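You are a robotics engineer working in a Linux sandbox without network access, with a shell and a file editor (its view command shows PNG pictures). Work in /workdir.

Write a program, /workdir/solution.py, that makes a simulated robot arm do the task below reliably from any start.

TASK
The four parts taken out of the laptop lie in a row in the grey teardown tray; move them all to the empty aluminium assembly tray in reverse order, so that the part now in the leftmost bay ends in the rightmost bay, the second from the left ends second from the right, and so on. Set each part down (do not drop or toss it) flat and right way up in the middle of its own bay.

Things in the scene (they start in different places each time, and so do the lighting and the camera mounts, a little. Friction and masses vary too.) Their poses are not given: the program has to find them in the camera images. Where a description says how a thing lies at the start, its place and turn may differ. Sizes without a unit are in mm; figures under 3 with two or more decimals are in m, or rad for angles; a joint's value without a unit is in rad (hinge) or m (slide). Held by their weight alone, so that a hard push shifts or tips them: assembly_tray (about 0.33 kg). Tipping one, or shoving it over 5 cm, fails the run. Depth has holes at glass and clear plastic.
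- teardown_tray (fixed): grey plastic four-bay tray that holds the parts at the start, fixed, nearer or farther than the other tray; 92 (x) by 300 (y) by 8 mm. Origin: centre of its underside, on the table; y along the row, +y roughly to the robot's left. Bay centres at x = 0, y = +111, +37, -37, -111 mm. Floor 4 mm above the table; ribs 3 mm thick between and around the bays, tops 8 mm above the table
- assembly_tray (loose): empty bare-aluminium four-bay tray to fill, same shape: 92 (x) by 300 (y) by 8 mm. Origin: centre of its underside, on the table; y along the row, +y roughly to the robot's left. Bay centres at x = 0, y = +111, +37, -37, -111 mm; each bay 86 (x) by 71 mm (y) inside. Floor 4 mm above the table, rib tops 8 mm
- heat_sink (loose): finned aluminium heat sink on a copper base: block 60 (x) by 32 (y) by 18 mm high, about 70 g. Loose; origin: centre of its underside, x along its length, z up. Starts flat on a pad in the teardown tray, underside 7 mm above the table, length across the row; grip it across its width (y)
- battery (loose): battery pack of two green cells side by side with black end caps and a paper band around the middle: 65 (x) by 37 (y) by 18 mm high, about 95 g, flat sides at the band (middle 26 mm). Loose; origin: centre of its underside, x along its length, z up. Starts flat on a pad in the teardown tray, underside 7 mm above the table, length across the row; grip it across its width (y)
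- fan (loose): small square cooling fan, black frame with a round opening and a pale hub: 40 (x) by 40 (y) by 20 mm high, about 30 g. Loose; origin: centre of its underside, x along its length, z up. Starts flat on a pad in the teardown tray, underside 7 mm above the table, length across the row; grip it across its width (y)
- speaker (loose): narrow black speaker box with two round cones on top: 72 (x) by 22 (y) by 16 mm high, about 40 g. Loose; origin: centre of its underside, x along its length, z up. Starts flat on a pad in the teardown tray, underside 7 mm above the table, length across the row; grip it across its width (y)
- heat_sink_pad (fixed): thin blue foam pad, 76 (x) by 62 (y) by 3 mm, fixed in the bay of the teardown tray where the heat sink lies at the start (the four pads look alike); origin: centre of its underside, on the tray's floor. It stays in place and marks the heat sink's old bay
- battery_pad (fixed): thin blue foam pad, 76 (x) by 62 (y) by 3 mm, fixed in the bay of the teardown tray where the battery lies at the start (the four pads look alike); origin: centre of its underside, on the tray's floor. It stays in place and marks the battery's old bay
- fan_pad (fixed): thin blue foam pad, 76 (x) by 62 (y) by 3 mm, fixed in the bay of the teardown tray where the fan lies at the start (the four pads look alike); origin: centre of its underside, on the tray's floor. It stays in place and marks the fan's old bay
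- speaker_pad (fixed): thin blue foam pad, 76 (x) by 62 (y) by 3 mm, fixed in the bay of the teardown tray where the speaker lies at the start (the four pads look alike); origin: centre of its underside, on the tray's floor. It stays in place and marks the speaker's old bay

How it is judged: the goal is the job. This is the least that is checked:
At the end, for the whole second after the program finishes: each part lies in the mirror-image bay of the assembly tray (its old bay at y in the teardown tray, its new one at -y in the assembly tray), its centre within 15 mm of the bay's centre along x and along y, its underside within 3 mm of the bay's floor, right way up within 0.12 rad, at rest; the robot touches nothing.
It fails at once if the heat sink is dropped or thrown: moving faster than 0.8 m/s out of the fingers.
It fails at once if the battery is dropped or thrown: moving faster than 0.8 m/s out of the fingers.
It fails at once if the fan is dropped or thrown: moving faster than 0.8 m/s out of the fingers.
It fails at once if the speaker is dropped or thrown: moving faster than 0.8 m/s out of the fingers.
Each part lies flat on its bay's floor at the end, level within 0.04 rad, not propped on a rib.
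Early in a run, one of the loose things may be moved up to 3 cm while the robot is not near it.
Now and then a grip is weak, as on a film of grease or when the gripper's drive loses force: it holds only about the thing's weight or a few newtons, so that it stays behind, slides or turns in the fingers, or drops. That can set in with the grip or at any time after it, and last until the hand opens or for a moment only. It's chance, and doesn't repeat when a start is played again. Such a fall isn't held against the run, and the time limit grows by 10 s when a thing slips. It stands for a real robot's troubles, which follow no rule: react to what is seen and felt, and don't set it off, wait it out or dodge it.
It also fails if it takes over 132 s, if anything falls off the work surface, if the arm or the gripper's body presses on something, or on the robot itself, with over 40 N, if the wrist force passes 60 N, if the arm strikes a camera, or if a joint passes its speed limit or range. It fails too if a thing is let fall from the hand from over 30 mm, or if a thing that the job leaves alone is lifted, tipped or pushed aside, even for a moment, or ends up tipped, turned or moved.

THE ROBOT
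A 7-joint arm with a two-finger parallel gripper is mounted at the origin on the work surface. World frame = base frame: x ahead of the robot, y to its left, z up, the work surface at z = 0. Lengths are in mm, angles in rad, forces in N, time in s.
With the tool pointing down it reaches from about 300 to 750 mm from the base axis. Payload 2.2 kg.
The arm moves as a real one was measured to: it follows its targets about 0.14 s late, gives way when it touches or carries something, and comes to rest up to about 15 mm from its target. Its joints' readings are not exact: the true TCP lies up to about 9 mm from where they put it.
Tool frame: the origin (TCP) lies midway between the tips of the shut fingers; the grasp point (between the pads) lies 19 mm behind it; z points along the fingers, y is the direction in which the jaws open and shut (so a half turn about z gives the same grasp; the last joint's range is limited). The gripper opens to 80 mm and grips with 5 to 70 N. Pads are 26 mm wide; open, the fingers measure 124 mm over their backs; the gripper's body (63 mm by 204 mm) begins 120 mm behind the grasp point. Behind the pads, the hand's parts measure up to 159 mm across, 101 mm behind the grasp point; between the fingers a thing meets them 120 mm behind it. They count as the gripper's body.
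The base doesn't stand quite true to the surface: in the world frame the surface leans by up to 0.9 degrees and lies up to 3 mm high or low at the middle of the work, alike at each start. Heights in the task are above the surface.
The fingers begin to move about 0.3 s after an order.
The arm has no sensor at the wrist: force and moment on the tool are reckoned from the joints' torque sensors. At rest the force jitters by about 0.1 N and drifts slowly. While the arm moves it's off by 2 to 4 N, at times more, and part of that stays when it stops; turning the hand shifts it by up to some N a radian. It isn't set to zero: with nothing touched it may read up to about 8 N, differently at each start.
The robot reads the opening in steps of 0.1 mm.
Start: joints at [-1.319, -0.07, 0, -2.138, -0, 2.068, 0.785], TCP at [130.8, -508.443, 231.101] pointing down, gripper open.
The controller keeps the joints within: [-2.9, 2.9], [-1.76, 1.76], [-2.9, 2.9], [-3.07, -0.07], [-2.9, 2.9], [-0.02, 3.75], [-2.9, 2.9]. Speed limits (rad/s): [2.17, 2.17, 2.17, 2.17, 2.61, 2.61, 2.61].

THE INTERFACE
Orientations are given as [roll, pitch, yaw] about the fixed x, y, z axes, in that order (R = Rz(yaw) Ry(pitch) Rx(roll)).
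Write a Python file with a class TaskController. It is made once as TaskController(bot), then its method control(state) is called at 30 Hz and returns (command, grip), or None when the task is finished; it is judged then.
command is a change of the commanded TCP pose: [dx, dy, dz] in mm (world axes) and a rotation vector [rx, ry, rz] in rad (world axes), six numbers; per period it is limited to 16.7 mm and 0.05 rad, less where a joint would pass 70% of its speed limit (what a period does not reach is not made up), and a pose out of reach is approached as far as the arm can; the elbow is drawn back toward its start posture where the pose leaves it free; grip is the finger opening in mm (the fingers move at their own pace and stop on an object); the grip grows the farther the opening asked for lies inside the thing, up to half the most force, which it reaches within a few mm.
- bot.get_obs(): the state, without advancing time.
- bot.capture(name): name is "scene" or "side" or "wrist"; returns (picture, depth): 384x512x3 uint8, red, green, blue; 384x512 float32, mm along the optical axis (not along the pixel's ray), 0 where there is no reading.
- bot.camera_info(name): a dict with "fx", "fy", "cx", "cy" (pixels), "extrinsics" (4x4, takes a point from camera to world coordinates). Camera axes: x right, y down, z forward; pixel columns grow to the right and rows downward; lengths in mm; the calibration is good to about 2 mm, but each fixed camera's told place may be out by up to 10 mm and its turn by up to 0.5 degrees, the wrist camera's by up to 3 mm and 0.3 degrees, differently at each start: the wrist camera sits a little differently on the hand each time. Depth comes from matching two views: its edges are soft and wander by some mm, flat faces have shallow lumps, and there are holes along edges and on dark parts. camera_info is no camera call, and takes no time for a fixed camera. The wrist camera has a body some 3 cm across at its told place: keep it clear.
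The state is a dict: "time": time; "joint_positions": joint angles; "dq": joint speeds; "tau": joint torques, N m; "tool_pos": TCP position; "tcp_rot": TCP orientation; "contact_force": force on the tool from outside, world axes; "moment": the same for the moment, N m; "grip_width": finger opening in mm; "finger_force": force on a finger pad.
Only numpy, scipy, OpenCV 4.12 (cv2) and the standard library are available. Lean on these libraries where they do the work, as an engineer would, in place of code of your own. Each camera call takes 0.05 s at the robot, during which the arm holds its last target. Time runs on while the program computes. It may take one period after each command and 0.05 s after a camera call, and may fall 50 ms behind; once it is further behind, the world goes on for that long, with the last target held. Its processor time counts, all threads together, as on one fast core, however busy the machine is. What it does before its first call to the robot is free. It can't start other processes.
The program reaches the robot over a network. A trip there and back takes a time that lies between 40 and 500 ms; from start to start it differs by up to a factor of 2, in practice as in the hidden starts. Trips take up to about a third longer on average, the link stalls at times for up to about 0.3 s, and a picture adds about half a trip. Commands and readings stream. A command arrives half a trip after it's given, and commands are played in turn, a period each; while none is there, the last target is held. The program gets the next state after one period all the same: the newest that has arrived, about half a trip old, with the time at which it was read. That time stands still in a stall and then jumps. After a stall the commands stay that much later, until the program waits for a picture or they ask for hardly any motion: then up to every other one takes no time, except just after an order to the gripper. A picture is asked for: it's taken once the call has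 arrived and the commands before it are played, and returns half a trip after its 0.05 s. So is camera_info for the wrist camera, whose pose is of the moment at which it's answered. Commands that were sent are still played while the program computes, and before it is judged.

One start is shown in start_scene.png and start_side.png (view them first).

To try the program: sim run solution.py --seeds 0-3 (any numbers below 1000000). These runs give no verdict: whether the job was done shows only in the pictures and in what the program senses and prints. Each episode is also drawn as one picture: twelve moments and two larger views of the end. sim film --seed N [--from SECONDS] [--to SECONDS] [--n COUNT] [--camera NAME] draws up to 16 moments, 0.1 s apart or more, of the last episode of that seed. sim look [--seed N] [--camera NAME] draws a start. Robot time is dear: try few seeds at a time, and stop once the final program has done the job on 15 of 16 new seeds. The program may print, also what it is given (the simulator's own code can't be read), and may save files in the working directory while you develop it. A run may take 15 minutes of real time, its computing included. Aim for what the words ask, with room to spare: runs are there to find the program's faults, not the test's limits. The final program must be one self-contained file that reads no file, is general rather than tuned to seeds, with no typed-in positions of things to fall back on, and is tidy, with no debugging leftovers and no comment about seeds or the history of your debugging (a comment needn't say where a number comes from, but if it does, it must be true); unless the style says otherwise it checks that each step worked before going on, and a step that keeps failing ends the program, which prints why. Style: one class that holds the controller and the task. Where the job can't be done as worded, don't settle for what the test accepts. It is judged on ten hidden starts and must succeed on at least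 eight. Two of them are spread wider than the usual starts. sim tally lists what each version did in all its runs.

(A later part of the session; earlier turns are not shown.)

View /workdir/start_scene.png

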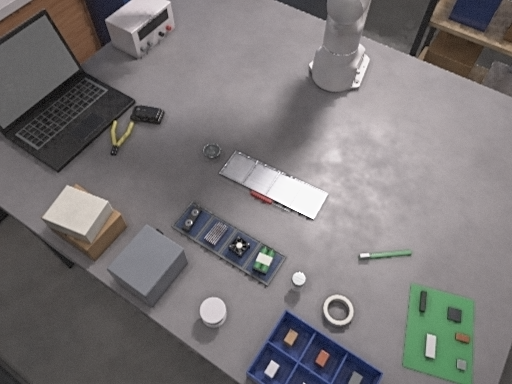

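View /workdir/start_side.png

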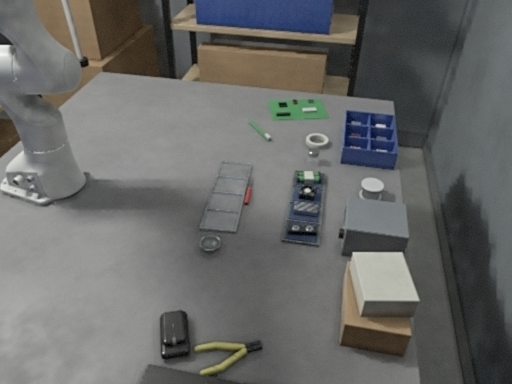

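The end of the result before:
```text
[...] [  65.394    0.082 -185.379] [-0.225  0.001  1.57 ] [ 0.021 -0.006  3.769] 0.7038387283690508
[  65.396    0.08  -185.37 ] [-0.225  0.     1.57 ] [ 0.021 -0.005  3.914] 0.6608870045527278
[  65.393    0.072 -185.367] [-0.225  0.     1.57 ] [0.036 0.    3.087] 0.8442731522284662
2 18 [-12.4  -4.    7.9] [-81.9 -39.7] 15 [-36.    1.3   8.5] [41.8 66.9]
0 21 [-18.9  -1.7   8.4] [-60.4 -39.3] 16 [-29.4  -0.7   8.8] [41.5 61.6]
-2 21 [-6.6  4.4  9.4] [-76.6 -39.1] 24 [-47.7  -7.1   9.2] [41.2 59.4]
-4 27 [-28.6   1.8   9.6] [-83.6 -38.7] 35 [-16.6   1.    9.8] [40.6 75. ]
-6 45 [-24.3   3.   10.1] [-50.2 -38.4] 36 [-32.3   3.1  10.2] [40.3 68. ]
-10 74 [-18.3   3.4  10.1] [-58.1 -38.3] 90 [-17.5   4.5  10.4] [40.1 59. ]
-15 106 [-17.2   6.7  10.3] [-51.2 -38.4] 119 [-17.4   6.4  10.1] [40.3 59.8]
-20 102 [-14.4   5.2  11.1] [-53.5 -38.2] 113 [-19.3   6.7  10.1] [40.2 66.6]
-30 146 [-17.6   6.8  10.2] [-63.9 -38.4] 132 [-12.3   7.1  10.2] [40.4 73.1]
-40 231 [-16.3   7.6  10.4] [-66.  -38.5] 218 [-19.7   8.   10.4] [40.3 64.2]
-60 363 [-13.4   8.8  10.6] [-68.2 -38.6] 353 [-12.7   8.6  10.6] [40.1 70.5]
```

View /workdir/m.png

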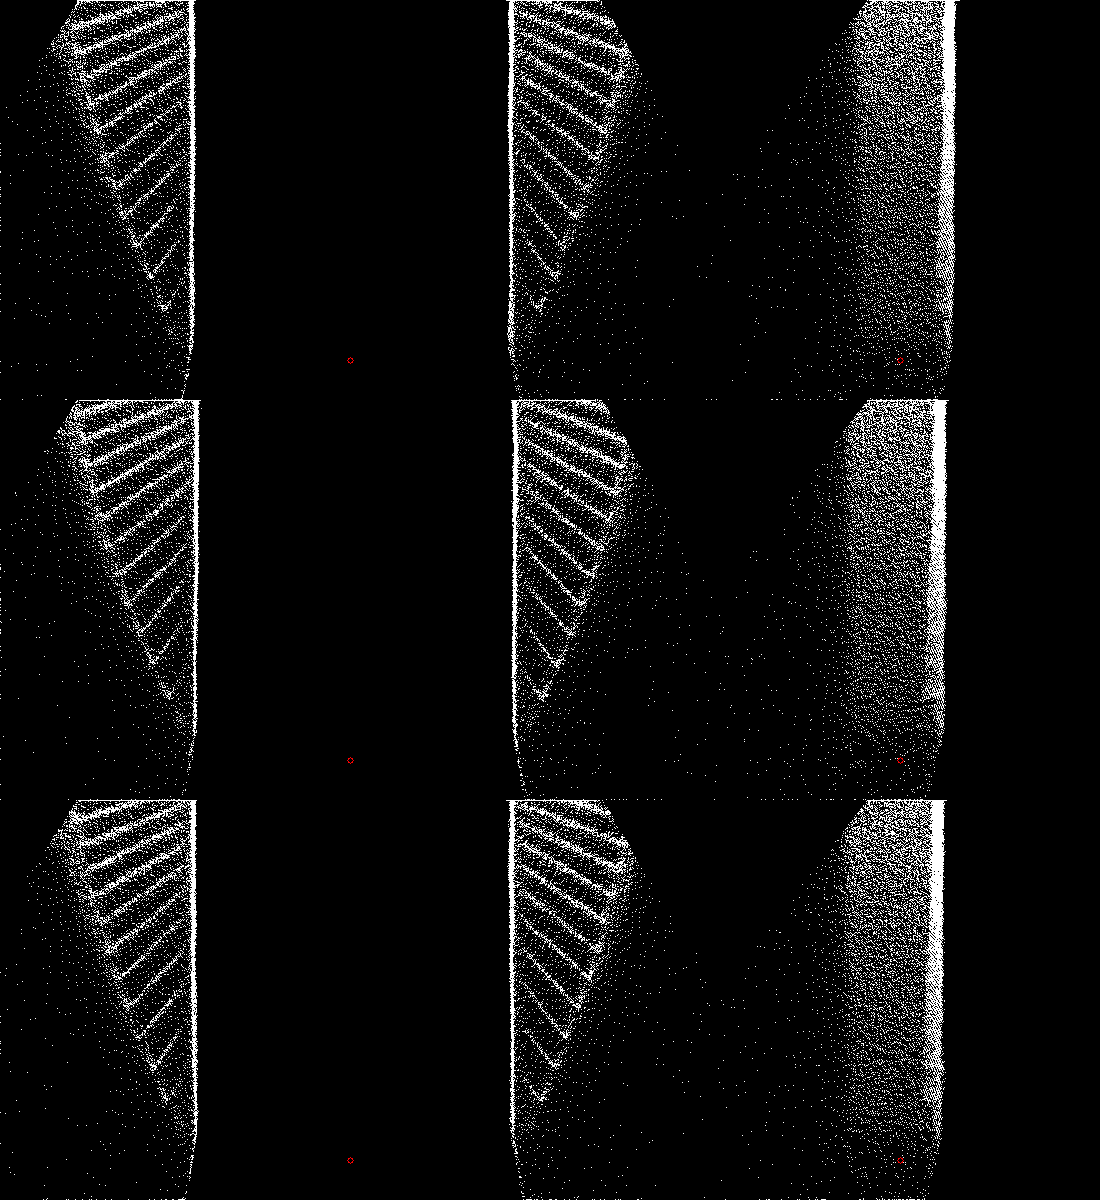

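```bash
cd /workdir; cat > ex2.py <<'E'
import pickle
class TaskController:
    def __init__(s,bot):
        D=[(n,*bot.capture(n),bot.camera_info(n),bot.get_obs()) for n in('scene','side')]
        pickle.dump((D,[]),open('/workdir/d/fx_%d.pkl'%(D[0][1].sum()%100000),'wb'))
    def control(s,st): return None
E
sim run ex2.py --seeds 5-13 | grep -c ran
cat > solution.py <<'E'
"""Move four laptop parts from the teardown tray to the assembly tray, in reverse order.

The fixed cameras find the trays roughly. Everything exact is measured in height maps
from the wrist camera, taken just above the work so that the arm's own errors cancel.
Lengths are in mm. A pose on the table is (x, y, yaw); heights are above the table.
"""
from collections import deque
from types import SimpleNamespace

import cv2
import numpy as np
from scipy.optimize import linear_sum_assignment
from scipy.spatial.transform import Rotation

PARTS = {  # length, width, height
    "heat sink": (60, 32, 18),
    "battery": (65, 37, 18),
    "fan": (40, 40, 20),
    "speaker": (72, 22, 16),
}
TRAY, BAY, PAD = (92, 300), (86, 71), (76, 62)
BAY_Y = (111, 37, -37, -111)
FLOOR_TOP, PAD_TOP, RIB_TOP = 4.0, 7.0, 8.0

PERIOD = 1 / 30
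REACH = (280, 780)
MAX_OPENING = 80.0
FINGER_HALF_WIDTH = 13.0
TIP_THICKNESS, FINGER_TAPER = 4.0, 0.34  # the fingers are wedges
TRIM_GAIN = 2.0  # 1/s, integral action against the arm's sag and friction

SURVEY_HEIGHT, CHECK_HEIGHT, HOVER_HEIGHT = 200.0, 85.0, 50.0  # of the fingertips
GRIP_HEIGHT = 4.5  # fingertips above the underside of the part they hold
CARRY_CLEARANCE = 16.0  # between a carried part and what it passes over
SQUEEZE = 12.0  # how far inside a part the opening is asked for
TOUCH_FORCE, BUMP_FORCE = 4.0, 9.0  # N
MIN_PART_SCORE, MIN_TRAY_SCORE = 0.55, 0.6
PLACE_TOLERANCE = 7.0
ATTEMPTS = 5

MAP_ORIGIN, MAP_SHAPE = np.array([100.0, -520.0]), (820, 1040)  # 1 mm cells; rows along x


class TaskController:
    """Each step of the task is a generator that yields one command per period."""

    def __init__(self, bot):
        self.cells = (np.indices(MAP_SHAPE).transpose(1, 2, 0) + MAP_ORIGIN).astype(np.float32)
        self.relief = np.zeros(MAP_SHAPE, np.float32)  # last seen height of everything
        self.random = np.random.default_rng(0)
        self.plane = np.zeros(3)  # the table: z = plane . (x, y, 1)
        self.trays = {}  # "teardown" and "assembly": pose
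        self.parts = {}  # name: last seen pose
        self.goal_bay = {}  # name: y of its bay in the assembly tray
        self.lens = self.mount_rot = self.mount_pos = None  # the wrist camera

        self.bot = bot
        self.state = bot.get_obs()
        self.state_is_new = False
        self.forces = deque([self.state["contact_force"][2]], maxlen=9)
        self.pos, self.rot = self.tool_pose()  # where the tool is meant to be
        self.trail = deque([(self.pos, self.rot)], maxlen=12)
        self.trim = np.zeros(6)
        self.opening = MAX_OPENING
        self.steps = self.run()

    def control(self, state):
        self.state_is_new = state["time"] > self.state["time"]
        self.state = state
        if self.state_is_new:
            self.forces.append(state["contact_force"][2])
        try:
            command = next(self.steps, None)
        except RuntimeError as reason:
            print(f"Giving up: {reason}")
            return None
        return None if command is None else (command, self.opening)

    # ---------------------------------------------------------------- the task

    def run(self):
        yield from self.survey()
        for name in self.goal_bay:
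            yield from self.transfer(name)
        for _ in range(ATTEMPTS):
            view = yield from self.look_at(self.trays["assembly"], 0.6 * SURVEY_HEIGHT)
            if not self.update_tray(view, "assembly"):
                raise RuntimeError("the assembly tray is not seen at the final check")
            astray = [name for name in self.goal_bay if not self.is_placed(view, name)]
            if not astray:
                print("Done: all four parts lie in their bays.")
                return
            yield from self.transfer(astray[0])
        raise RuntimeError(f"the {astray[0]} does not stay in its bay")

    def survey(self):
        """Find both trays, and which part lies in which bay."""
        for kind in ("teardown", "assembly"):
            rejected = []
            for _ in range(ATTEMPTS):
                if kind == "teardown" and not rejected:
                    overview = self.overview()
                self.trays[kind] = self.guess_tray(overview, kind, rejected)
                view = yield from self.look_at(self.trays[kind], SURVEY_HEIGHT)
                if self.update_tray(view, kind, reach=60, turn=0.4):
                    if kind == "assembly" or self.identify_parts(view):
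                        break
                rejected.append(self.trays.pop(kind))
            else:
                raise RuntimeError(f"the {kind} tray, as described, cannot be found")

    def transfer(self, name):
        """Bring one part to its bay, from wherever it lies after each try."""
        for _ in range(ATTEMPTS):
            trouble = yield from self.pick(name)
            if not trouble:
                trouble = yield from self.carry(name)
            if not trouble:
                trouble = yield from self.place(name)
            if not trouble:
                return
            print(f"{self.state['time']:.1f} s: the {name} {trouble}")
        raise RuntimeError(f"after {ATTEMPTS} tries, the {name} {trouble}")

    def approach(self, name):
        """Hover over the part, searching from higher up if it is not where it was."""
        self.opening = min(PARTS[name][1] + 30, MAX_OPENING)
        for _ in range(ATTEMPTS):
            expected = self.parts[name]
            yield from self.travel(self.above(expected, HOVER_HEIGHT), self.facing(expected[2]))
            yield from self.settle(3.0)
            view = self.look()
            part = self.find_part(view, name, expected, reach=40, turn=0.6)
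            if part.score >= MIN_PART_SCORE and np.linalg.norm(part.pose[:2] - expected[:2]) < 9:
                self.parts[name] = part.pose
                return part
            if part.score < MIN_PART_SCORE:
                self.opening = MAX_OPENING
                view = yield from self.look_at(expected, 0.6 * SURVEY_HEIGHT)
                part = self.find_part(view, name, expected, reach=110, turn=np.pi / 2)
            if part.score >= MIN_PART_SCORE:
                self.parts[name] = part.pose
        raise RuntimeError(f"the {name} cannot be found lying right way up")

    def pick(self, name):
        """Grip the part across its width. Like carry and place, returns what went wrong."""
        width = PARTS[name][1]
        part = yield from self.approach(name)
        grip_pos, grip_rot, self.opening = self.plan_grip(name, part)
        yield from self.move(grip_pos + 24 * part.normal, grip_rot)
        yield from self.settle(1.5)
        if not (yield from self.move(grip_pos, speed=45, stop=self.force_guard(BUMP_FORCE))):
            if self.state["tool_pos"][2] > grip_pos[2] + 4:
                yield from self.rise(HOVER_HEIGHT)
                return "could not be reached: a finger met something"
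            yield from self.move(self.state["tool_pos"] + 2 * part.normal)
        yield from self.settle(1.2)
        yield from self.set_fingers(width - SQUEEZE)
        if abs(self.state["grip_width"] - width) > 3.5:
            yield from self.let_go(name)
            return "was not gripped squarely"
        return None

    def carry(self, name):
        """Lift the part, see that it came along, and take it low over to its bay."""
        def lost():
            return self.is_lost(name)

        grip_pos, grip_rot = self.pos, self.rot
        bay = self.bay_pose(name)
        route, obstacle = self.plan_route(name, bay)
        height = obstacle + CARRY_CLEARANCE + GRIP_HEIGHT
        height = max(height, self.height_of(grip_pos) + CARRY_CLEARANCE)
        yield from self.move(self.above(grip_pos, height), self.facing(self.parts[name][2]), speed=60)
        yield from self.settle(4.0)
        if not lost():
            part = self.find_held_part(self.look(remember=False), name)
            grip_depth = part.top[2] - self.state["tool_pos"][2]
            if part.score < MIN_PART_SCORE or grip_depth < self.planned_depth - 4.5:
                yield from self.move(self.pos, grip_rot)
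                yield from self.lower_to_touch(grip_pos[2])
                yield from self.let_go(name)
                return "slid in the fingers on lifting"
        for corner in route:
            if lost():
                break
            yield from self.move(self.above(corner, height), self.facing(bay[2]), speed=220, stop=lost)
        if not lost():
            yield from self.settle(3.0)
        if lost():
            yield from self.let_go(name)
            return "slipped out of the fingers"
        return None

    def place(self, name):
        """Line the held part up with its bay in one picture, set it down, check the result."""
        for _ in range(ATTEMPTS):
            view = self.look(remember=False)
            tray_seen = self.update_tray(view, "assembly")
            part, bay = self.find_held_part(view, name), self.bay_pose(name)
            tool_pos = self.state["tool_pos"]
            if part.score >= MIN_PART_SCORE:
                shift = bay - part.pose
                gap = self.height_of(part.top) - PARTS[name][2] - FLOOR_TOP
            else:
                shift = bay - self.tool_on_table()
                gap = self.height_of(tool_pos) - GRIP_HEIGHT - FLOOR_TOP
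            touch_z = tool_pos[2] - gap
            goal = self.tool_on_table() + shift
            close = tray_seen and np.linalg.norm(shift[:2]) < 12
            if not self.is_lost(name):
                z = min(touch_z + 11, self.pos[2]) if close else self.pos[2]
                yield from self.move(np.r_[goal[:2], z], self.facing(goal[2]), speed=80)
                yield from self.settle(1.2)
            if self.is_lost(name):
                yield from self.let_go(name)
                return "slipped out of the fingers over its bay"
            if close:
                break
        yield from self.lower_to_touch(touch_z)
        yield from self.let_go(name, CHECK_HEIGHT)
        yield from self.settle(8.0)
        view = self.look()
        if not (self.update_tray(view, "assembly") and self.is_placed(view, name)):
            return "does not lie flat in the middle of its bay"
        return None

    def let_go(self, name, height=HOVER_HEIGHT):
        """Open just enough to clear the part without reaching the ribs, and withdraw."""
        self.parts[name] = self.tool_on_table()
        yield from self.set_fingers(max(PARTS[name][1], self.state["grip_width"]) + 13)
        yield from self.rise(height)

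    def is_lost(self, name):
        return self.state["grip_width"] < PARTS[name][1] - SQUEEZE / 2

    def is_placed(self, view, name):
        bay = self.bay_pose(name)
        part = self.find_part(view, name, bay, reach=30, turn=0.4)
        if part.score < MIN_PART_SCORE:
            return False
        self.parts[name] = part.pose
        offset = np.abs(self.to_local(part.pose[:2], bay))
        corners = np.abs(self.to_local(self.corners(part.pose, PARTS[name]), bay))
        underside = self.height_of(part.top) - PARTS[name][2]
        return bool(offset.max() < PLACE_TOLERANCE and np.all(corners < np.array(BAY) / 2)
                    and abs(underside - FLOOR_TOP) < 2.5 and part.tilt < 0.06)

    # ---------------------------------------------------------------- planning

    def plan_grip(self, name, part):
        """Tool pose and opening that put each finger in the free space beside the part."""
        _, width, height = PARTS[name]
        rot = self.facing(part.pose[2], part.normal)
        near = self.footprint(part.pose, (2 * FINGER_HALF_WIDTH + 6, 180))
        xy = self.cells[near]
        points = np.c_[xy, xy @ self.plane[:2] + self.plane[2] + self.relief[near]]
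        _, across, below_top = rot.inv().apply(points - part.top).T
        outside = np.abs(across) - width / 2

        beside = below_top[(outside > 4) & (outside < 13) & (below_top > 6)]
        depth = height - GRIP_HEIGHT
        if beside.size:
            depth = np.clip(np.percentile(beside, 5) - 3, 5, depth)
        room = outside - TIP_THICKNESS - FINGER_TAPER * (depth - below_top)
        in_the_way = (outside > 5) & (below_top < depth - 1)
        margins = [np.clip(room[in_the_way & (across * side > 0)].min(initial=99) / 2, 2, 8)
                   for side in (-1, 1)]
        self.planned_depth = depth
        pos = part.top + rot.apply([0, (margins[1] - margins[0]) / 2, depth])
        return pos, rot, width + sum(margins)

    def plan_route(self, name, bay):
        """Of the straight and the dog-leg routes, the one over the lowest things."""
        start = self.parts[name]
        length, width, _ = PARTS[name]
        self.relief[self.footprint(start, (length + 12, width + 12))] = RIB_TOP
        relief = cv2.erode(self.relief, np.ones((3, 3), np.uint8))
        ahead, aside = self.to_local(start[:2], bay)
        routes = [[bay]]
        if min(abs(ahead), abs(aside)) > 15:
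            routes += [[self.offset(bay, 0, aside), bay], [self.offset(bay, ahead, 0), bay]]

        def highest(route):
            outlines = [self.corners(pose, (length + 12, width + 30)) for pose in [start] + route]
            return max(relief[self.region(np.vstack(leg))].max(initial=RIB_TOP)
                       for leg in zip(outlines, outlines[1:]))

        return min(((route, highest(route)) for route in routes),
                   key=lambda option: option[1] + 2 * len(option[0]))

    # ---------------------------------------------------------------- motion

    def step(self, pos, rot, trim=(1, 1, 1)):
        """The command that advances to a pose, plus integral action along the given axes.

        The arm lags, so its error is taken from the nearest point of the recent path.
        """
        command = np.r_[pos - self.pos, (rot * self.rot.inv()).as_rotvec()]
        self.pos, self.rot = pos, rot
        self.trail.append((pos, rot))
        if self.state_is_new and any(trim):
            tool_pos, tool_rot = self.tool_pose()
            places, turns = zip(*self.trail)
            shift = min(np.array(places) - tool_pos, key=np.linalg.norm)
            turn = min((Rotation.concatenate(turns) * tool_rot.inv()).as_rotvec(), key=np.linalg.norm)
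            error = np.r_[np.clip(shift, -6, 6) * trim, np.clip(turn, -0.02, 0.02)]
            limit = np.repeat([20, 0.06], 3)
            total = np.clip(self.trim + TRIM_GAIN * PERIOD * error, -limit, limit)
            command += total - self.trim
            self.trim = total
        return command

    def move(self, pos, rot=None, speed=320, stop=None):
        """Smooth straight move with the given peak speed; False if stop() cut it short."""
        start_pos, start_rot = self.pos, self.rot
        turn = np.zeros(3) if rot is None else (rot * start_rot.inv()).as_rotvec()
        distance = np.linalg.norm(pos - start_pos)
        duration = max(0.3, 1.5 * distance / speed, np.sqrt(distance / 150), 1.7 * np.linalg.norm(turn))
        for u in np.linspace(0, 1, int(duration / PERIOD) + 2)[1:]:
            if stop and stop():
                return False
            share = u * u * (3 - 2 * u)
            yield self.step(start_pos + share * (pos - start_pos),
                            Rotation.from_rotvec(share * turn) * start_rot)
        return True

    def rise(self, height):
        if self.height_of(self.pos) < height - 5:
            yield from self.move(self.above(self.pos, height), speed=150)

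    def travel(self, pos, rot):
        """Move the empty hand, keeping it above whatever has been seen along the way."""
        ends = [self.corners(np.r_[end[:2], turn.as_euler("xyz")[2]], (45, self.opening + 30))
                for end, turn in ((self.pos, self.rot), (pos, rot))]
        relief = cv2.erode(self.relief, np.ones((5, 5), np.uint8))
        clear = relief[self.region(np.vstack(ends))].max(initial=0) + 18
        yield from self.rise(clear)
        if self.height_of(pos) < clear - 5:
            yield from self.move(self.above(pos, clear), rot)
        yield from self.move(pos, rot)

    def settle(self, tolerance):
        """Wait, for a limited time, until the tool is nearly still and near its goal."""
        recent = deque(maxlen=4)
        for _ in range(int(2.5 / PERIOD)):
            yield self.step(self.pos, self.rot)
            if self.state_is_new:
                recent.append(self.state["tool_pos"])
            if (len(recent) == recent.maxlen and np.linalg.norm(recent[-1] - recent[0]) < 0.6
                    and np.linalg.norm(recent[-1] - self.pos) < tolerance):
                return

    def force_guard(self, limit):
        """A test for an upward push on the tool that exceeds the present one by the limit."""
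        baseline = np.mean(self.forces)
        return lambda: np.mean(list(self.forces)[-3:]) - baseline > limit

    def lower_to_touch(self, touch_z):
        """Lower slowly until the part is felt to land, which is expected at touch_z."""
        touched, bumped = self.force_guard(TOUCH_FORCE), self.force_guard(BUMP_FORCE)
        while self.pos[2] > touch_z - 12 and not bumped():
            gap = self.state["tool_pos"][2] - touch_z
            if (gap < 2 and touched()) or gap < -3:
                break
            steer = int(gap > 2)
            speed = 16 if self.pos[2] > touch_z else 8
            yield self.step(self.pos - [0, 0, speed * PERIOD], self.rot, (steer, steer, 0))
        eased = np.r_[self.pos[:2], max(self.pos[2], self.state["tool_pos"][2] - 1)]
        for pos in np.linspace(self.pos, eased, 5):
            yield self.step(pos, self.rot, (0, 0, 0))

    def set_fingers(self, opening):
        """Order an opening and hold still until the fingers have moved and stopped."""
        self.opening = min(opening, MAX_OPENING)
        before = self.state["grip_width"]
        recent = deque(maxlen=5)
        for _ in range(int(2.0 / PERIOD)):
            yield self.step(self.pos, self.rot, (0, 0, 0))
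            if self.state_is_new:
                recent.append(self.state["grip_width"])
            if len(recent) == recent.maxlen and np.ptp(recent) < 0.25 and abs(recent[-1] - before) > 1.5:
                return

    # ---------------------------------------------------------------- seeing

    def overview(self):
        """Height and blueness of the whole table, from both fixed cameras."""
        samples = []
        for camera in ("scene", "side"):
            picture, depth = self.bot.capture(camera)
            lens = self.bot.camera_info(camera)
            to_world = np.asarray(lens["extrinsics"])
            points = self.unproject(depth, lens)[depth > 0] @ to_world[:3, :3].T + to_world[:3, 3]
            red, green, blue = picture[depth > 0].T.astype(float)
            near = (np.abs(points[:, 2]) < 200) & (np.abs(points[:, 1]) < 450)
            near &= (points[:, 0] > REACH[0] - 80) & (points[:, 0] < REACH[1] + 80)
            self.fit_table(points[near], tolerance=3.0)
            is_blue = blue > 1.2 * np.maximum(red, green) + 3
            samples.append(np.c_[points[:, :2], self.height_of(points), is_blue][near])
        samples = np.vstack(samples)
        height, seen = self.rasterise(samples[:, :2], samples[:, 2], 2.5)
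        blue, _ = self.rasterise(samples[:, :2], samples[:, 3], 2.5)
        return SimpleNamespace(height=height, seen=seen, blue=blue)

    def look_at(self, pose, height):
        """View a pose from a little behind it, so that the fingers do not hide it."""
        self.opening = MAX_OPENING
        stand = self.offset(pose, -25, 0)
        radius = np.linalg.norm(stand[:2])
        stand[:2] *= np.clip(radius, REACH[0] + 50, REACH[1] - 80) / radius
        yield from self.travel(self.above(stand, height), self.facing(pose[2]))
        yield from self.settle(8.0)
        return self.look()

    def look(self, remember=True):
        """A height map from the wrist camera, without the fingers."""
        _, depth = self.bot.capture("wrist")
        self.state = self.bot.get_obs()
        if self.lens is None:
            self.calibrate_wrist(depth)
        tool_pos, tool_rot = self.tool_pose()
        usable = (depth > 0) & ~self.finger_mask(depth.shape)
        in_tool = self.unproject(depth, self.lens)[usable] @ self.mount_rot.T + self.mount_pos
        points = tool_rot.apply(in_tool) + tool_pos
        self.fit_table(points, tolerance=1.2)
        height, seen = self.rasterise(points[:, :2], self.height_of(points), 0.8)
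        if remember:
            self.relief[seen] = height[seen]
        return SimpleNamespace(height=height, seen=seen)

    def calibrate_wrist(self, depth):
        """Take the camera's told mount and correct it by where it sees the open fingers."""
        self.lens = self.bot.camera_info("wrist")
        self.state = self.bot.get_obs()
        tool_pos, tool_rot = self.tool_pose()
        to_world = np.asarray(self.lens["extrinsics"])
        self.mount_rot = tool_rot.inv().as_matrix() @ to_world[:3, :3]
        self.mount_pos = tool_rot.inv().apply(to_world[:3, 3] - tool_pos)
        x, y, z = (self.unproject(depth, self.lens)[depth > 0] @ self.mount_rot.T + self.mount_pos).T
        outside = np.abs(y) - self.state["grip_width"] / 2
        lower = (z > -50) & (z < -12)
        faces = [y[lower & (np.abs(x) < 7) & (np.abs(outside) < 6) & (y * side > 0)] for side in (-1, 1)]
        front = x[lower & (outside > 3) & (np.abs(x - FINGER_HALF_WIDTH) < 7)]
        if min(faces[0].size, faces[1].size, front.size) > 50:
            self.mount_pos[0] -= np.percentile(front, 90) - FINGER_HALF_WIDTH
            self.mount_pos[1] -= np.mean([np.median(face) for face in faces])

    def finger_mask(self, shape):
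        """The wrist camera's pixels that show the fingers or their soft edges."""
        mask = np.zeros(shape, np.uint8)
        inner = self.state["grip_width"] / 2
        for side in (-1, 1):
            wedge = np.array([(x * (FINGER_HALF_WIDTH + 3), side * y, z)
                              for z in (4, -110) for x in (-1, 1)
                              for y in (inner - 2, inner + TIP_THICKNESS + 4 - FINGER_TAPER * z)])
            x, y, z = ((wedge - self.mount_pos) @ self.mount_rot).T
            pixels = np.c_[self.lens["fx"] * x / z + self.lens["cx"], self.lens["fy"] * y / z + self.lens["cy"]]
            cv2.fillConvexPoly(mask, cv2.convexHull(np.rint(pixels).astype(np.int32)), 1)
        return mask > 0

    def fit_table(self, points, tolerance):
        """Fit the table's plane by RANSAC, allowing for the trays that stand on it."""
        points = points[np.abs(self.height_of(points)) < 30]
        if len(points) < 500:
            raise RuntimeError("a camera gives no depth readings of the table")
        points = points[self.random.integers(len(points), size=3000)]
        z = points[:, 2] - sum(self.tray_shape(kind, *self.to_local(points[:, :2], pose).T)
                               for kind, pose in self.trays.items())
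        terms = np.c_[points[:, :2], np.ones(len(points))]
        triples = self.random.integers(len(points), size=(200, 3))
        planes = (np.linalg.pinv(terms[triples]) @ z[triples][..., None])[..., 0]
        plane = planes[np.argmax((np.abs(planes @ terms.T - z) < tolerance).sum(axis=1))]
        for _ in range(4):
            inliers = np.abs(terms @ plane - z) < tolerance
            plane = np.linalg.lstsq(terms[inliers], z[inliers], rcond=None)[0]
        self.plane = plane

    def guess_tray(self, overview, kind, rejected):
        """The likeliest pose of a tray in the fixed cameras' map."""
        height = overview.height
        if kind == "teardown":  # blue pads with low parts on them
            evidence = np.where(height < 32, np.clip(height / 16, 0, 1) + overview.blue, -1)
        else:  # a thin slab
            evidence = np.where(height < 12, np.clip(height, -3, 6), 0)
            evidence[self.footprint(self.trays["teardown"], np.add(TRAY, 16))] = 0
        radius = np.linalg.norm(self.cells, axis=2)
        evidence[(radius < REACH[0] - 50) | (radius > REACH[1] + 50)] = 0
        for pose in rejected:
            evidence[self.footprint(pose, TRAY)] = 0
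        x, y = self.lattice(np.add(TRAY, 30), cell=4)
        layers = [(evidence, self.outline_template(x, y, TRAY))]
        centre = np.r_[MAP_ORIGIN + np.array(MAP_SHAPE) / 2, 0]
        return self.match(layers, centre, reach=320, turn=0.9, turn_step=0.05, cell=4)[0]

    def update_tray(self, view, kind, reach=36, turn=0.3):
        """Fit a tray's floor and ribs to a wrist view; False if they are not there."""
        usable = view.seen & (cv2.dilate(view.height, np.ones((5, 5), np.uint8)) < RIB_TOP + 2.5)
        for other, pose in self.trays.items():
            if other != kind:
                usable &= ~self.footprint(pose, np.add(TRAY, 6))
        shape = cv2.GaussianBlur(self.tray_shape(kind, *self.lattice(np.add(TRAY, 12))), (0, 0), 1.2)
        layers = [(view.height * usable, 2 * shape), (usable, -shape ** 2)]  # squared error explained
        pose, _ = self.match(layers, self.trays[kind], reach, turn, turn_step=0.03)
        pose, explained = self.match(layers, pose, reach=4, turn=0.024, turn_step=0.006)
        cells = self.cells[usable & self.footprint(pose, TRAY)]
        expected = np.sum(self.tray_shape(kind, *self.to_local(cells, pose).T) ** 2)
        if len(cells) < 2000 or explained < MIN_TRAY_SCORE * expected:
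            return False
        if kind == "assembly":  # parts that lie in it move with it
            for name, part in self.parts.items():
                local = self.to_local(part[:2], self.trays[kind])
                if self.inside(*local, TRAY):
                    self.parts[name] = np.r_[self.offset(pose, *local)[:2], part[2]]
        self.trays[kind] = pose
        return True

    def identify_parts(self, view):
        """Tell by their outlines which part is in which bay, and give each the mirror bay."""
        names = list(PARTS)
        found = [[self.find_part(view, name, self.offset(self.trays["teardown"], 0, y), reach=36, turn=0.6)
                  for name in names] for y in BAY_Y]
        scores = np.array([[part.score for part in row] for row in found])
        bays, choices = linear_sum_assignment(scores, maximize=True)
        if scores[bays, choices].mean() < MIN_PART_SCORE:
            return False
        for bay, choice in zip(bays, choices):
            self.parts[names[choice]] = found[bay][choice].pose
            self.goal_bay[names[choice]] = -BAY_Y[bay]
        print("From left to right:", ", ".join(self.goal_bay))
        return True

    def find_held_part(self, view, name):
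        return self.find_part(view, name, self.tool_on_table(), reach=20, turn=0.15,
                              floor=self.height_of(self.state["tool_pos"]) - 6)

    def find_part(self, view, name, guess, reach, turn, floor=RIB_TOP + 4):
        """Fit a part's outline to what rises above the floor, then a plane to its top."""
        size = PARTS[name][:2]
        if size[0] == size[1]:
            turn = min(turn, np.pi / 4)
        height = np.where(view.height < floor + 36, view.height, 0)
        for other, pose in self.parts.items():
            if other != name:
                height[self.footprint(pose, PARTS[other])] = 0
        template = self.outline_template(*self.lattice(np.add(size, 10)), size)
        pose, _ = self.match([(np.clip((height - floor) / 3, 0, 1), template)], guess, reach, turn, 0.07)

        face = self.footprint(pose, np.subtract(size, 4)) & (height > floor)
        if face.sum() < 100:
            return SimpleNamespace(score=0.0, pose=pose, top=self.above(pose, floor))
        terms, tops = np.c_[self.cells[face] - pose[:2], np.ones(face.sum())], height[face]
        upper = np.ones(len(tops), bool)
        for _ in range(4):
            fit = np.linalg.lstsq(terms[upper], tops[upper], rcond=None)[0]
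            upper = tops > terms @ fit - 1.5
        level = fit[2] + np.percentile(tops - terms @ fit, 80)

        near = self.footprint(pose, np.add(size, 24))
        below_top = level + (self.cells[near] - pose[:2]) @ fit[:2] - height[near]
        solid = np.zeros(MAP_SHAPE, np.float32)
        solid[near] = np.clip((8.5 - np.abs(below_top)) / 3, 0, 1)
        pose, score = self.match([(solid, template)], pose, reach=4, turn=0.075, turn_step=0.015)
        tilt = np.linalg.norm(fit[:2])
        normal = np.r_[-self.plane[:2] - (fit[:2] if tilt > 0.08 else 0), 1]
        return SimpleNamespace(score=score, pose=pose, top=self.above(pose, level), tilt=tilt,
                               normal=normal / np.linalg.norm(normal))

    def match(self, layers, guess, reach, turn, turn_step, cell=1):
        """The pose near a guess at which (map, template) pairs correlate best, and its score."""
        layers = [(np.float32(image), np.float32(template)) for image, template in layers]
        slack = int(reach / cell)
        rows, cols = np.add(layers[0][1].shape, 2 * slack)
        steps = round(turn / turn_step)
        best_pose, best_score = guess, -np.inf
        for yaw in guess[2] + turn_step * np.arange(-steps, steps + 1):
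            frame = np.r_[guess[:2], yaw]
            corner = self.offset(frame, -cell * (rows - 1) / 2, -cell * (cols - 1) / 2)[:2] - MAP_ORIGIN
            c, s = cell * np.cos(yaw), cell * np.sin(yaw)
            warp = np.array([[c, s, corner[1]], [-s, c, corner[0]]])
            flags = cv2.INTER_LINEAR | cv2.WARP_INVERSE_MAP
            scores = sum(cv2.matchTemplate(cv2.warpAffine(image, warp, (cols, rows), flags=flags),
                                           template, cv2.TM_CCORR) for image, template in layers)
            _, score, _, (col, row) = cv2.minMaxLoc(scores)
            if score > best_score:
                best_pose, best_score = self.offset(frame, cell * (row - slack), cell * (col - slack)), score
        return best_pose, best_score

    @staticmethod
    def unproject(depth, lens):
        rows, cols = np.indices(depth.shape)
        return np.dstack([(cols - lens["cx"]) / lens["fx"] * depth,
                          (rows - lens["cy"]) / lens["fy"] * depth, depth])

    @staticmethod
    def rasterise(xy, values, blur):
        """A map of the local mean of scattered values, and the cells where there are any."""
        index = np.rint(xy - MAP_ORIGIN).astype(int)
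        on_map = np.all((index >= 0) & (index < MAP_SHAPE), axis=1)
        flat = np.ravel_multi_index(index[on_map].T, MAP_SHAPE)
        total, count = (
            cv2.GaussianBlur(np.float32(np.bincount(flat, weights, np.prod(MAP_SHAPE))).reshape(MAP_SHAPE),
                             (0, 0), blur) for weights in (values[on_map], None))
        seen = count > 0.25 / blur ** 2
        return np.divide(total, count, out=np.zeros_like(total), where=seen), seen

    # ---------------------------------------------------------------- geometry

    def tool_pose(self):
        return np.array(self.state["tool_pos"]), Rotation.from_euler("xyz", self.state["tcp_rot"])

    def tool_on_table(self):
        return np.r_[self.state["tool_pos"][:2], self.state["tcp_rot"][2]]

    def height_of(self, points):
        return points[..., 2] - points[..., :2] @ self.plane[:2] - self.plane[2]

    def above(self, pose, height):
        return np.r_[pose[:2], pose[:2] @ self.plane[:2] + self.plane[2] + height]

    def facing(self, yaw, normal=None):
        """The tool orientation that points squarely at a surface, by default the table."""
        normal = np.r_[-self.plane[:2], 1] if normal is None else normal
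        lean = Rotation.from_rotvec(np.cross([0, 0, 1], normal))
        return lean * Rotation.from_euler("xyz", [np.pi, 0, yaw])

    def bay_pose(self, name):
        return self.offset(self.trays["assembly"], 0, self.goal_bay[name])

    def tray_shape(self, kind, x, y):
        """The height of an empty tray at points of its own frame."""
        in_bay_y = np.abs(y[..., None] - BAY_Y).min(axis=-1)
        on_pad = self.inside(x, in_bay_y, PAD) * (kind == "teardown")
        return (RIB_TOP * self.inside(x, y, TRAY) - (RIB_TOP - FLOOR_TOP) * self.inside(x, in_bay_y, BAY)
                + (PAD_TOP - FLOOR_TOP) * on_pad)

    def outline_template(self, x, y, size):
        """Weights that give the mean inside a rectangle less the mean around it."""
        inside = self.inside(x, y, size)
        return inside / inside.sum() - (1 - inside) / (1 - inside).sum()

    def corners(self, pose, size):
        return np.array([self.offset(pose, x * size[0], y * size[1])[:2]
                         for x in (-0.5, 0.5) for y in (-0.5, 0.5)])

    def footprint(self, pose, size):
        return self.region(self.corners(pose, size))

    @staticmethod
    def region(points):
        """The map cells within the convex hull of some points."""
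        mask = np.zeros(MAP_SHAPE, np.uint8)
        pixels = np.rint((points - MAP_ORIGIN)[:, ::-1]).astype(np.int32)
        cv2.fillConvexPoly(mask, cv2.convexHull(pixels), 1)
        return mask > 0

    @staticmethod
    def inside(x, y, size):
        """1 inside a centred rectangle and 0 outside, with an edge one cell wide."""
        return np.clip(np.minimum(size[0] / 2 - np.abs(x), size[1] / 2 - np.abs(y)) + 0.5, 0, 1)

    @staticmethod
    def lattice(size, cell=1):
        rows, cols = (int(side / 2 / cell) for side in size)
        return np.mgrid[-rows:rows + 1, -cols:cols + 1] * float(cell)

    @staticmethod
    def offset(pose, x, y):
        c, s = np.cos(pose[2]), np.sin(pose[2])
        return pose + [c * x - s * y, s * x + c * y, 0]

    @staticmethod
    def to_local(xy, pose):
        c, s = np.cos(pose[2]), np.sin(pose[2])
        return (xy - pose[:2]) @ np.array([[c, -s], [s, c]])
E
cat > off.py <<'E'
import pickle,glob,time,numpy as np,cv2
from solution import *
np.set_printoptions(suppress=True,precision=3,linewidth=150)
class Bot:
    def __init__(s,D): s.D=D; s.i=0
    def f(s,n): return s.D[{'scene':0,'side':1}.get(n,s.i)]
    def get_obs(s): return s.D[s.i][4]
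    def capture(s,n): return s.f(n)[1:3]
    def camera_info(s,n): return s.f(n)[3]
def col(v): 
    h=cv2.applyColorMap(np.clip((v.height+5)*7,0,255).astype('u1'),cv2.COLORMAP_TURBO); h[~v.seen]=0; return h
def box(c,h,p,sz,t=1): cv2.polylines(h,[cv2.convexHull(np.rint((c.corners(p,sz)-MAP_ORIGIN)[:,::-1]).astype('i4'))],True,(255,255,255),t)
if __name__=='__main__':
  ims=[]
  for f in sorted(glob.glob('d/[ef]x_*')):
    D,_=pickle.load(open(f,'rb')); b=Bot(D); c=TaskController(b); t=time.process_time()
    o=c.overview(); h=col(o)
    for k in('teardown','assembly'): c.trays[k]=c.guess_tray(o,k,[]); box(c,h,c.trays[k],TRAY,2)
    print(f,c.trays,time.process_time()-t); ims.append(cv2.resize(h,None,fx=.45,fy=.45,interpolation=cv2.INTER_AREA))
    for i in range(2,min(6,len(D))):
        b.i=i; t=time.process_time(); v=c.look(); t1=time.process_time(); print('  ',c.plane,c.mount_pos,[(c.update_tray(v,k),c.trays[k]) for k in list(c.trays)],round(t1-t,2),round(time.process_time()-t1,2))
        c.parts={};c.goal_bay={}; t=time.process_time()
        if c.identify_parts(v):
            print(time.process_time()-t)
            for n in c.parts: p=c.find_part(v,n,c.parts[n],10,.2); print('     ',n,round(p.score,2),c.to_local(p.pose[:2],c.trays['teardown']),p.pose,c.height_of(p.top)-PARTS[n][2],p.tilt)
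  cv2.imwrite('m.png',np.vstack([np.hstack(ims[i:i+4]) for i in (0,4,8)]))
E
python3 off.py
```

View /workdir/m.png

```text
9
d/ex_25932.pkl {'teardown': array([568.09, -62.11,  -0.1 ]), 'assembly': array([692.668, -62.549,  -0.1  ])} 0.776908538
   [ 0.018 -0.004 -9.499] [  65.437   -0.43  -185.369] [(True, array([576.446, -68.978,  -0.112])), (False, array([692.668, -62.549,  -0.1  ]))] 0.23 0.69
   [ 0.02  -0.003 -9.717] [  65.437   -0.43  -185.369] [(True, array([578.433, -69.202,  -0.118])), (False, array([692.668, -62.549,  -0.1  ]))] 0.14 0.65
From left to right: speaker, fan, battery, heat sink
0.44237294699999996
      speaker 0.9 [ -0.851 109.87 ] [590.523  40.005  -0.008] 7.788582690047306 0.01056647912317423
      fan 0.55 [-2.399 39.692] [580.723 -29.504  -0.038] 4.768724311166864 0.01411697382376664
      battery 0.87 [ -0. -37.] [ 574.077 -105.944   -0.088] 7.356731830333317 0.0032730260452128066
      heat sink 0.84 [  -0.803 -107.936] [ 564.929 -176.293   -0.203] 5.599125713545568 0.012712180082713059
   [ 0.02  -0.002 -9.625] [  65.437   -0.43  -185.369] [(True, array([577.676, -67.098,  -0.118])), (False, array([692.668, -62.549,  -0.1  ]))] 0.1 0.55
   [  0.02   -0.002 -10.13 ] [  65.437   -0.43  -185.369] [(True, array([577.558, -68.091,  -0.118])), (True, array([703.809, -71.707,  -0.094]))] 0.12 0.59
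From left to right: speaker, fan, battery, heat sink
0.3954148540000002
      speaker 0.9 [ -0.858 108.935] [589.531  40.188  -0.018] 7.6962001909226885 0.0186104152550152
      fan 0.5 [-2.997 38.925] [579.164 -29.084  -0.038] 5.004775999773738 0.01476310605675489
      battery 0.86 [  1.02  -37.885] [ 574.111 -105.832   -0.093] 7.333518870296466 0.0025029609471882916
      heat sink 0.68 [  -1.699 -106.856] [ 563.29  -174.004   -0.173] 6.086054001144703 0.0042154109244960485
d/ex_80637.pkl {'teardown': array([622.06 ,   1.603,   0.05 ]), 'assembly': array([434., -40.,   0.])} 0.6820541890000005
   [ 0.018 -0.001 -6.142] [  67.673   -1.184 -185.371] [(False, array([622.06 ,   1.603,   0.05 ])), (True, array([447., -48.,   0.]))] 0.23 0.66
   [ 0.021 -0.    -7.114] [  67.673   -1.184 -185.371] [(True, array([633.384,  -4.839,   0.038])), (True, array([448., -48.,   0.]))] 0.11 0.61
   [ 0.02   0.001 -6.628] [  67.673   -1.184 -185.371] [(False, array([633.384,  -4.839,   0.038])), (True, array([448., -46.,   0.]))] 0.15 0.65
   [ 0.021  0.001 -7.31 ] [  67.673   -1.184 -185.371] [(True, array([632.347,  -3.878,   0.032])), (True, array([447., -47.,   0.]))] 0.14 0.65
From left to right: battery, speaker, fan, heat sink
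0.45373643399999963
      battery 0.87 [  3.272 114.78 ] [631.945 110.948  -0.068] 7.301676320141873 0.004828671339399469
      speaker 0.91 [-1.277 40.92 ] [629.761  36.98    0.117] 7.683846170871867 0.0010828378972053384
      fan 0.53 [  3. -35.] [636.465 -38.764   0.032] 4.8009357837275815 0.005678194382567771
      heat sink 0.84 [   4.841 -109.307] [ 640.683 -112.975    0.202] 5.463294988351116 0.016914692920586148
d/ex_88942.pkl {'teardown': array([446.333,  46.589,  -0.1  ]), 'assembly': array([658.898, 121.743,  -0.1  ])} 0.6620675669999994
   [ 0.019 -0.007 -7.138] [  68.123   -0.743 -185.368] [(True, array([448.957,  28.093,  -0.118])), (False, array([658.898, 121.743,  -0.1  ]))] 0.12 0.62
From left to right: fan, heat sink, speaker, battery
0.3285927770000008
      fan 0.56 [  1.082 110.088] [462.992 137.288  -0.063] 4.7537891948875455 0.01864798546462027
      heat sink 0.83 [-0.696 39.118] [452.871  67.02   -0.273] 5.246331557938209 0.016202021781518305
      speaker 0.89 [  2.01  -36.859] [446.614  -8.747  -0.063] 7.674906026764074 0.017652095467775217
      battery 0.91 [  -4.517 -107.612] [431.803 -78.24    0.037] 7.273839335251331 0.006287202964669703
   [ 0.021 -0.006 -7.232] [  68.123   -0.743 -185.368] [(True, array([450.068,  28.968,  -0.118])), (True, array([669.454, 102.204,  -0.136]))] 0.09 0.6
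From left to right: fan, heat sink, speaker, battery
0.4896222829999992
      fan 0.59 [ -0.015 110.985] [463.119 139.183  -0.103] 4.809435517194046 0.009863034877615801
      heat sink 0.83 [-1.701 39.26 ] [453.001  68.155  -0.273] 2.2892235456349574 0.05748268079532893
      speaker 0.89 [  2.063 -37.828] [447.664  -8.84   -0.078] 7.466804718344367 0.012925712880327936
      battery 0.69 [  -3.531 -107.443] [433.913 -77.312   0.007] 7.324321127865172 0.009745511390427309
   [ 0.021 -0.005 -7.272] [  68.123   -0.743 -185.368] [(True, array([449.311,  31.072,  -0.118])), (False, array([669.454, 102.204,  -0.136]))] 0.14 0.67
From left to right: fan, battery, speaker, heat sink
0.39519079499999776
      fan 0.51 [  0.998 111.07 ] [463.377 141.252  -0.048] 4.970502063402158 0.005120321647888063
      battery 0.89 [-1.701 39.26 ] [452.243  70.258  -0.258] 3.76629393208081 0.052882049238981106
      speaker 0.91 [  3.063 -37.788] [447.903  -6.814  -0.063] 7.637775277472297 0.0017972282564848235
      heat sink 0.72 [   0.979 -108.748] [437.48  -77.035   0.002] 7.227098197833268 0.01607889874094919
   [ 0.022 -0.006 -8.15 ] [  68.123   -0.743 -185.368] [(True, array([449.193,  30.079,  -0.118])), (True, array([668.734, 104.321,  -0.124]))] 0.09 0.65
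From left to right: battery, heat sink, speaker, fan
0.46209538799999805
      battery 0.08 [-19.786  57.09 ] [436.265  89.101   0.547] 2.8821061378576758 0.36514723326077975
      heat sink 0.45 [ 8.755 34.291] [461.924  63.1    -0.263] 1.5415810439506608 0.1234082375776416
      speaker 0.88 [  3.031 -37.759] [447.758  -7.775  -0.078] 7.660271748005982 0.011329016074722807
      fan 0.67 [ -13.291 -109.843] [423.062 -77.436  -0.008] 5.2053505135452305 0.038857744995308474
d/fx_10684.pkl {'teardown': array([467.404,  23.867,   0.1  ]), 'assembly': array([ 680.182, -120.656,   -0.05 ])} 0.6886208419999988
d/fx_16868.pkl {'teardown': array([641.727,  49.397,   0.1  ]), 'assembly': array([477.024, -49.483,   0.15 ])} 0.7056237070000009
d/fx_18408.pkl {'teardown': array([611.474,  26.962,  -0.05 ]), 'assembly': array([461.523, 161.053,  -0.15 ])} 0.6121878460000012
d/fx_25424.pkl {'teardown': array([481.239,  65.519,  -0.05 ]), 'assembly': array([689.382, 143.214,  -0.05 ])} 0.6665362829999992
d/fx_27547.pkl {'teardown': array([ 552.542, -136.931,   -0.1  ]), 'assembly': array([446.759, 130.968,  -0.1  ])} 0.6519804869999994
d/fx_28217.pkl {'teardown': array([569.74 , 114.608,  -0.1  ]), 'assembly': array([419.218, 103.454,   0.1  ])} 0.6971254850000008
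d/fx_34170.pkl {'teardown': array([516.762, -12.739,  -0.1  ]), 'assembly': array([655.277,   5.524,  -0.1  ])} 0.7340038379999996
d/fx_58310.pkl {'teardown': array([596.097, 119.847,  -0.05 ]), 'assembly': array([420.111,  35.552,   0.05 ])} 0.6857119229999995
d/fx_82143.pkl {'teardown': array([509.201,  -7.96 ,  -0.1  ]), 'assembly': array([649.74 , 110.602,  -0.1  ])} 0.5981832570000023
```

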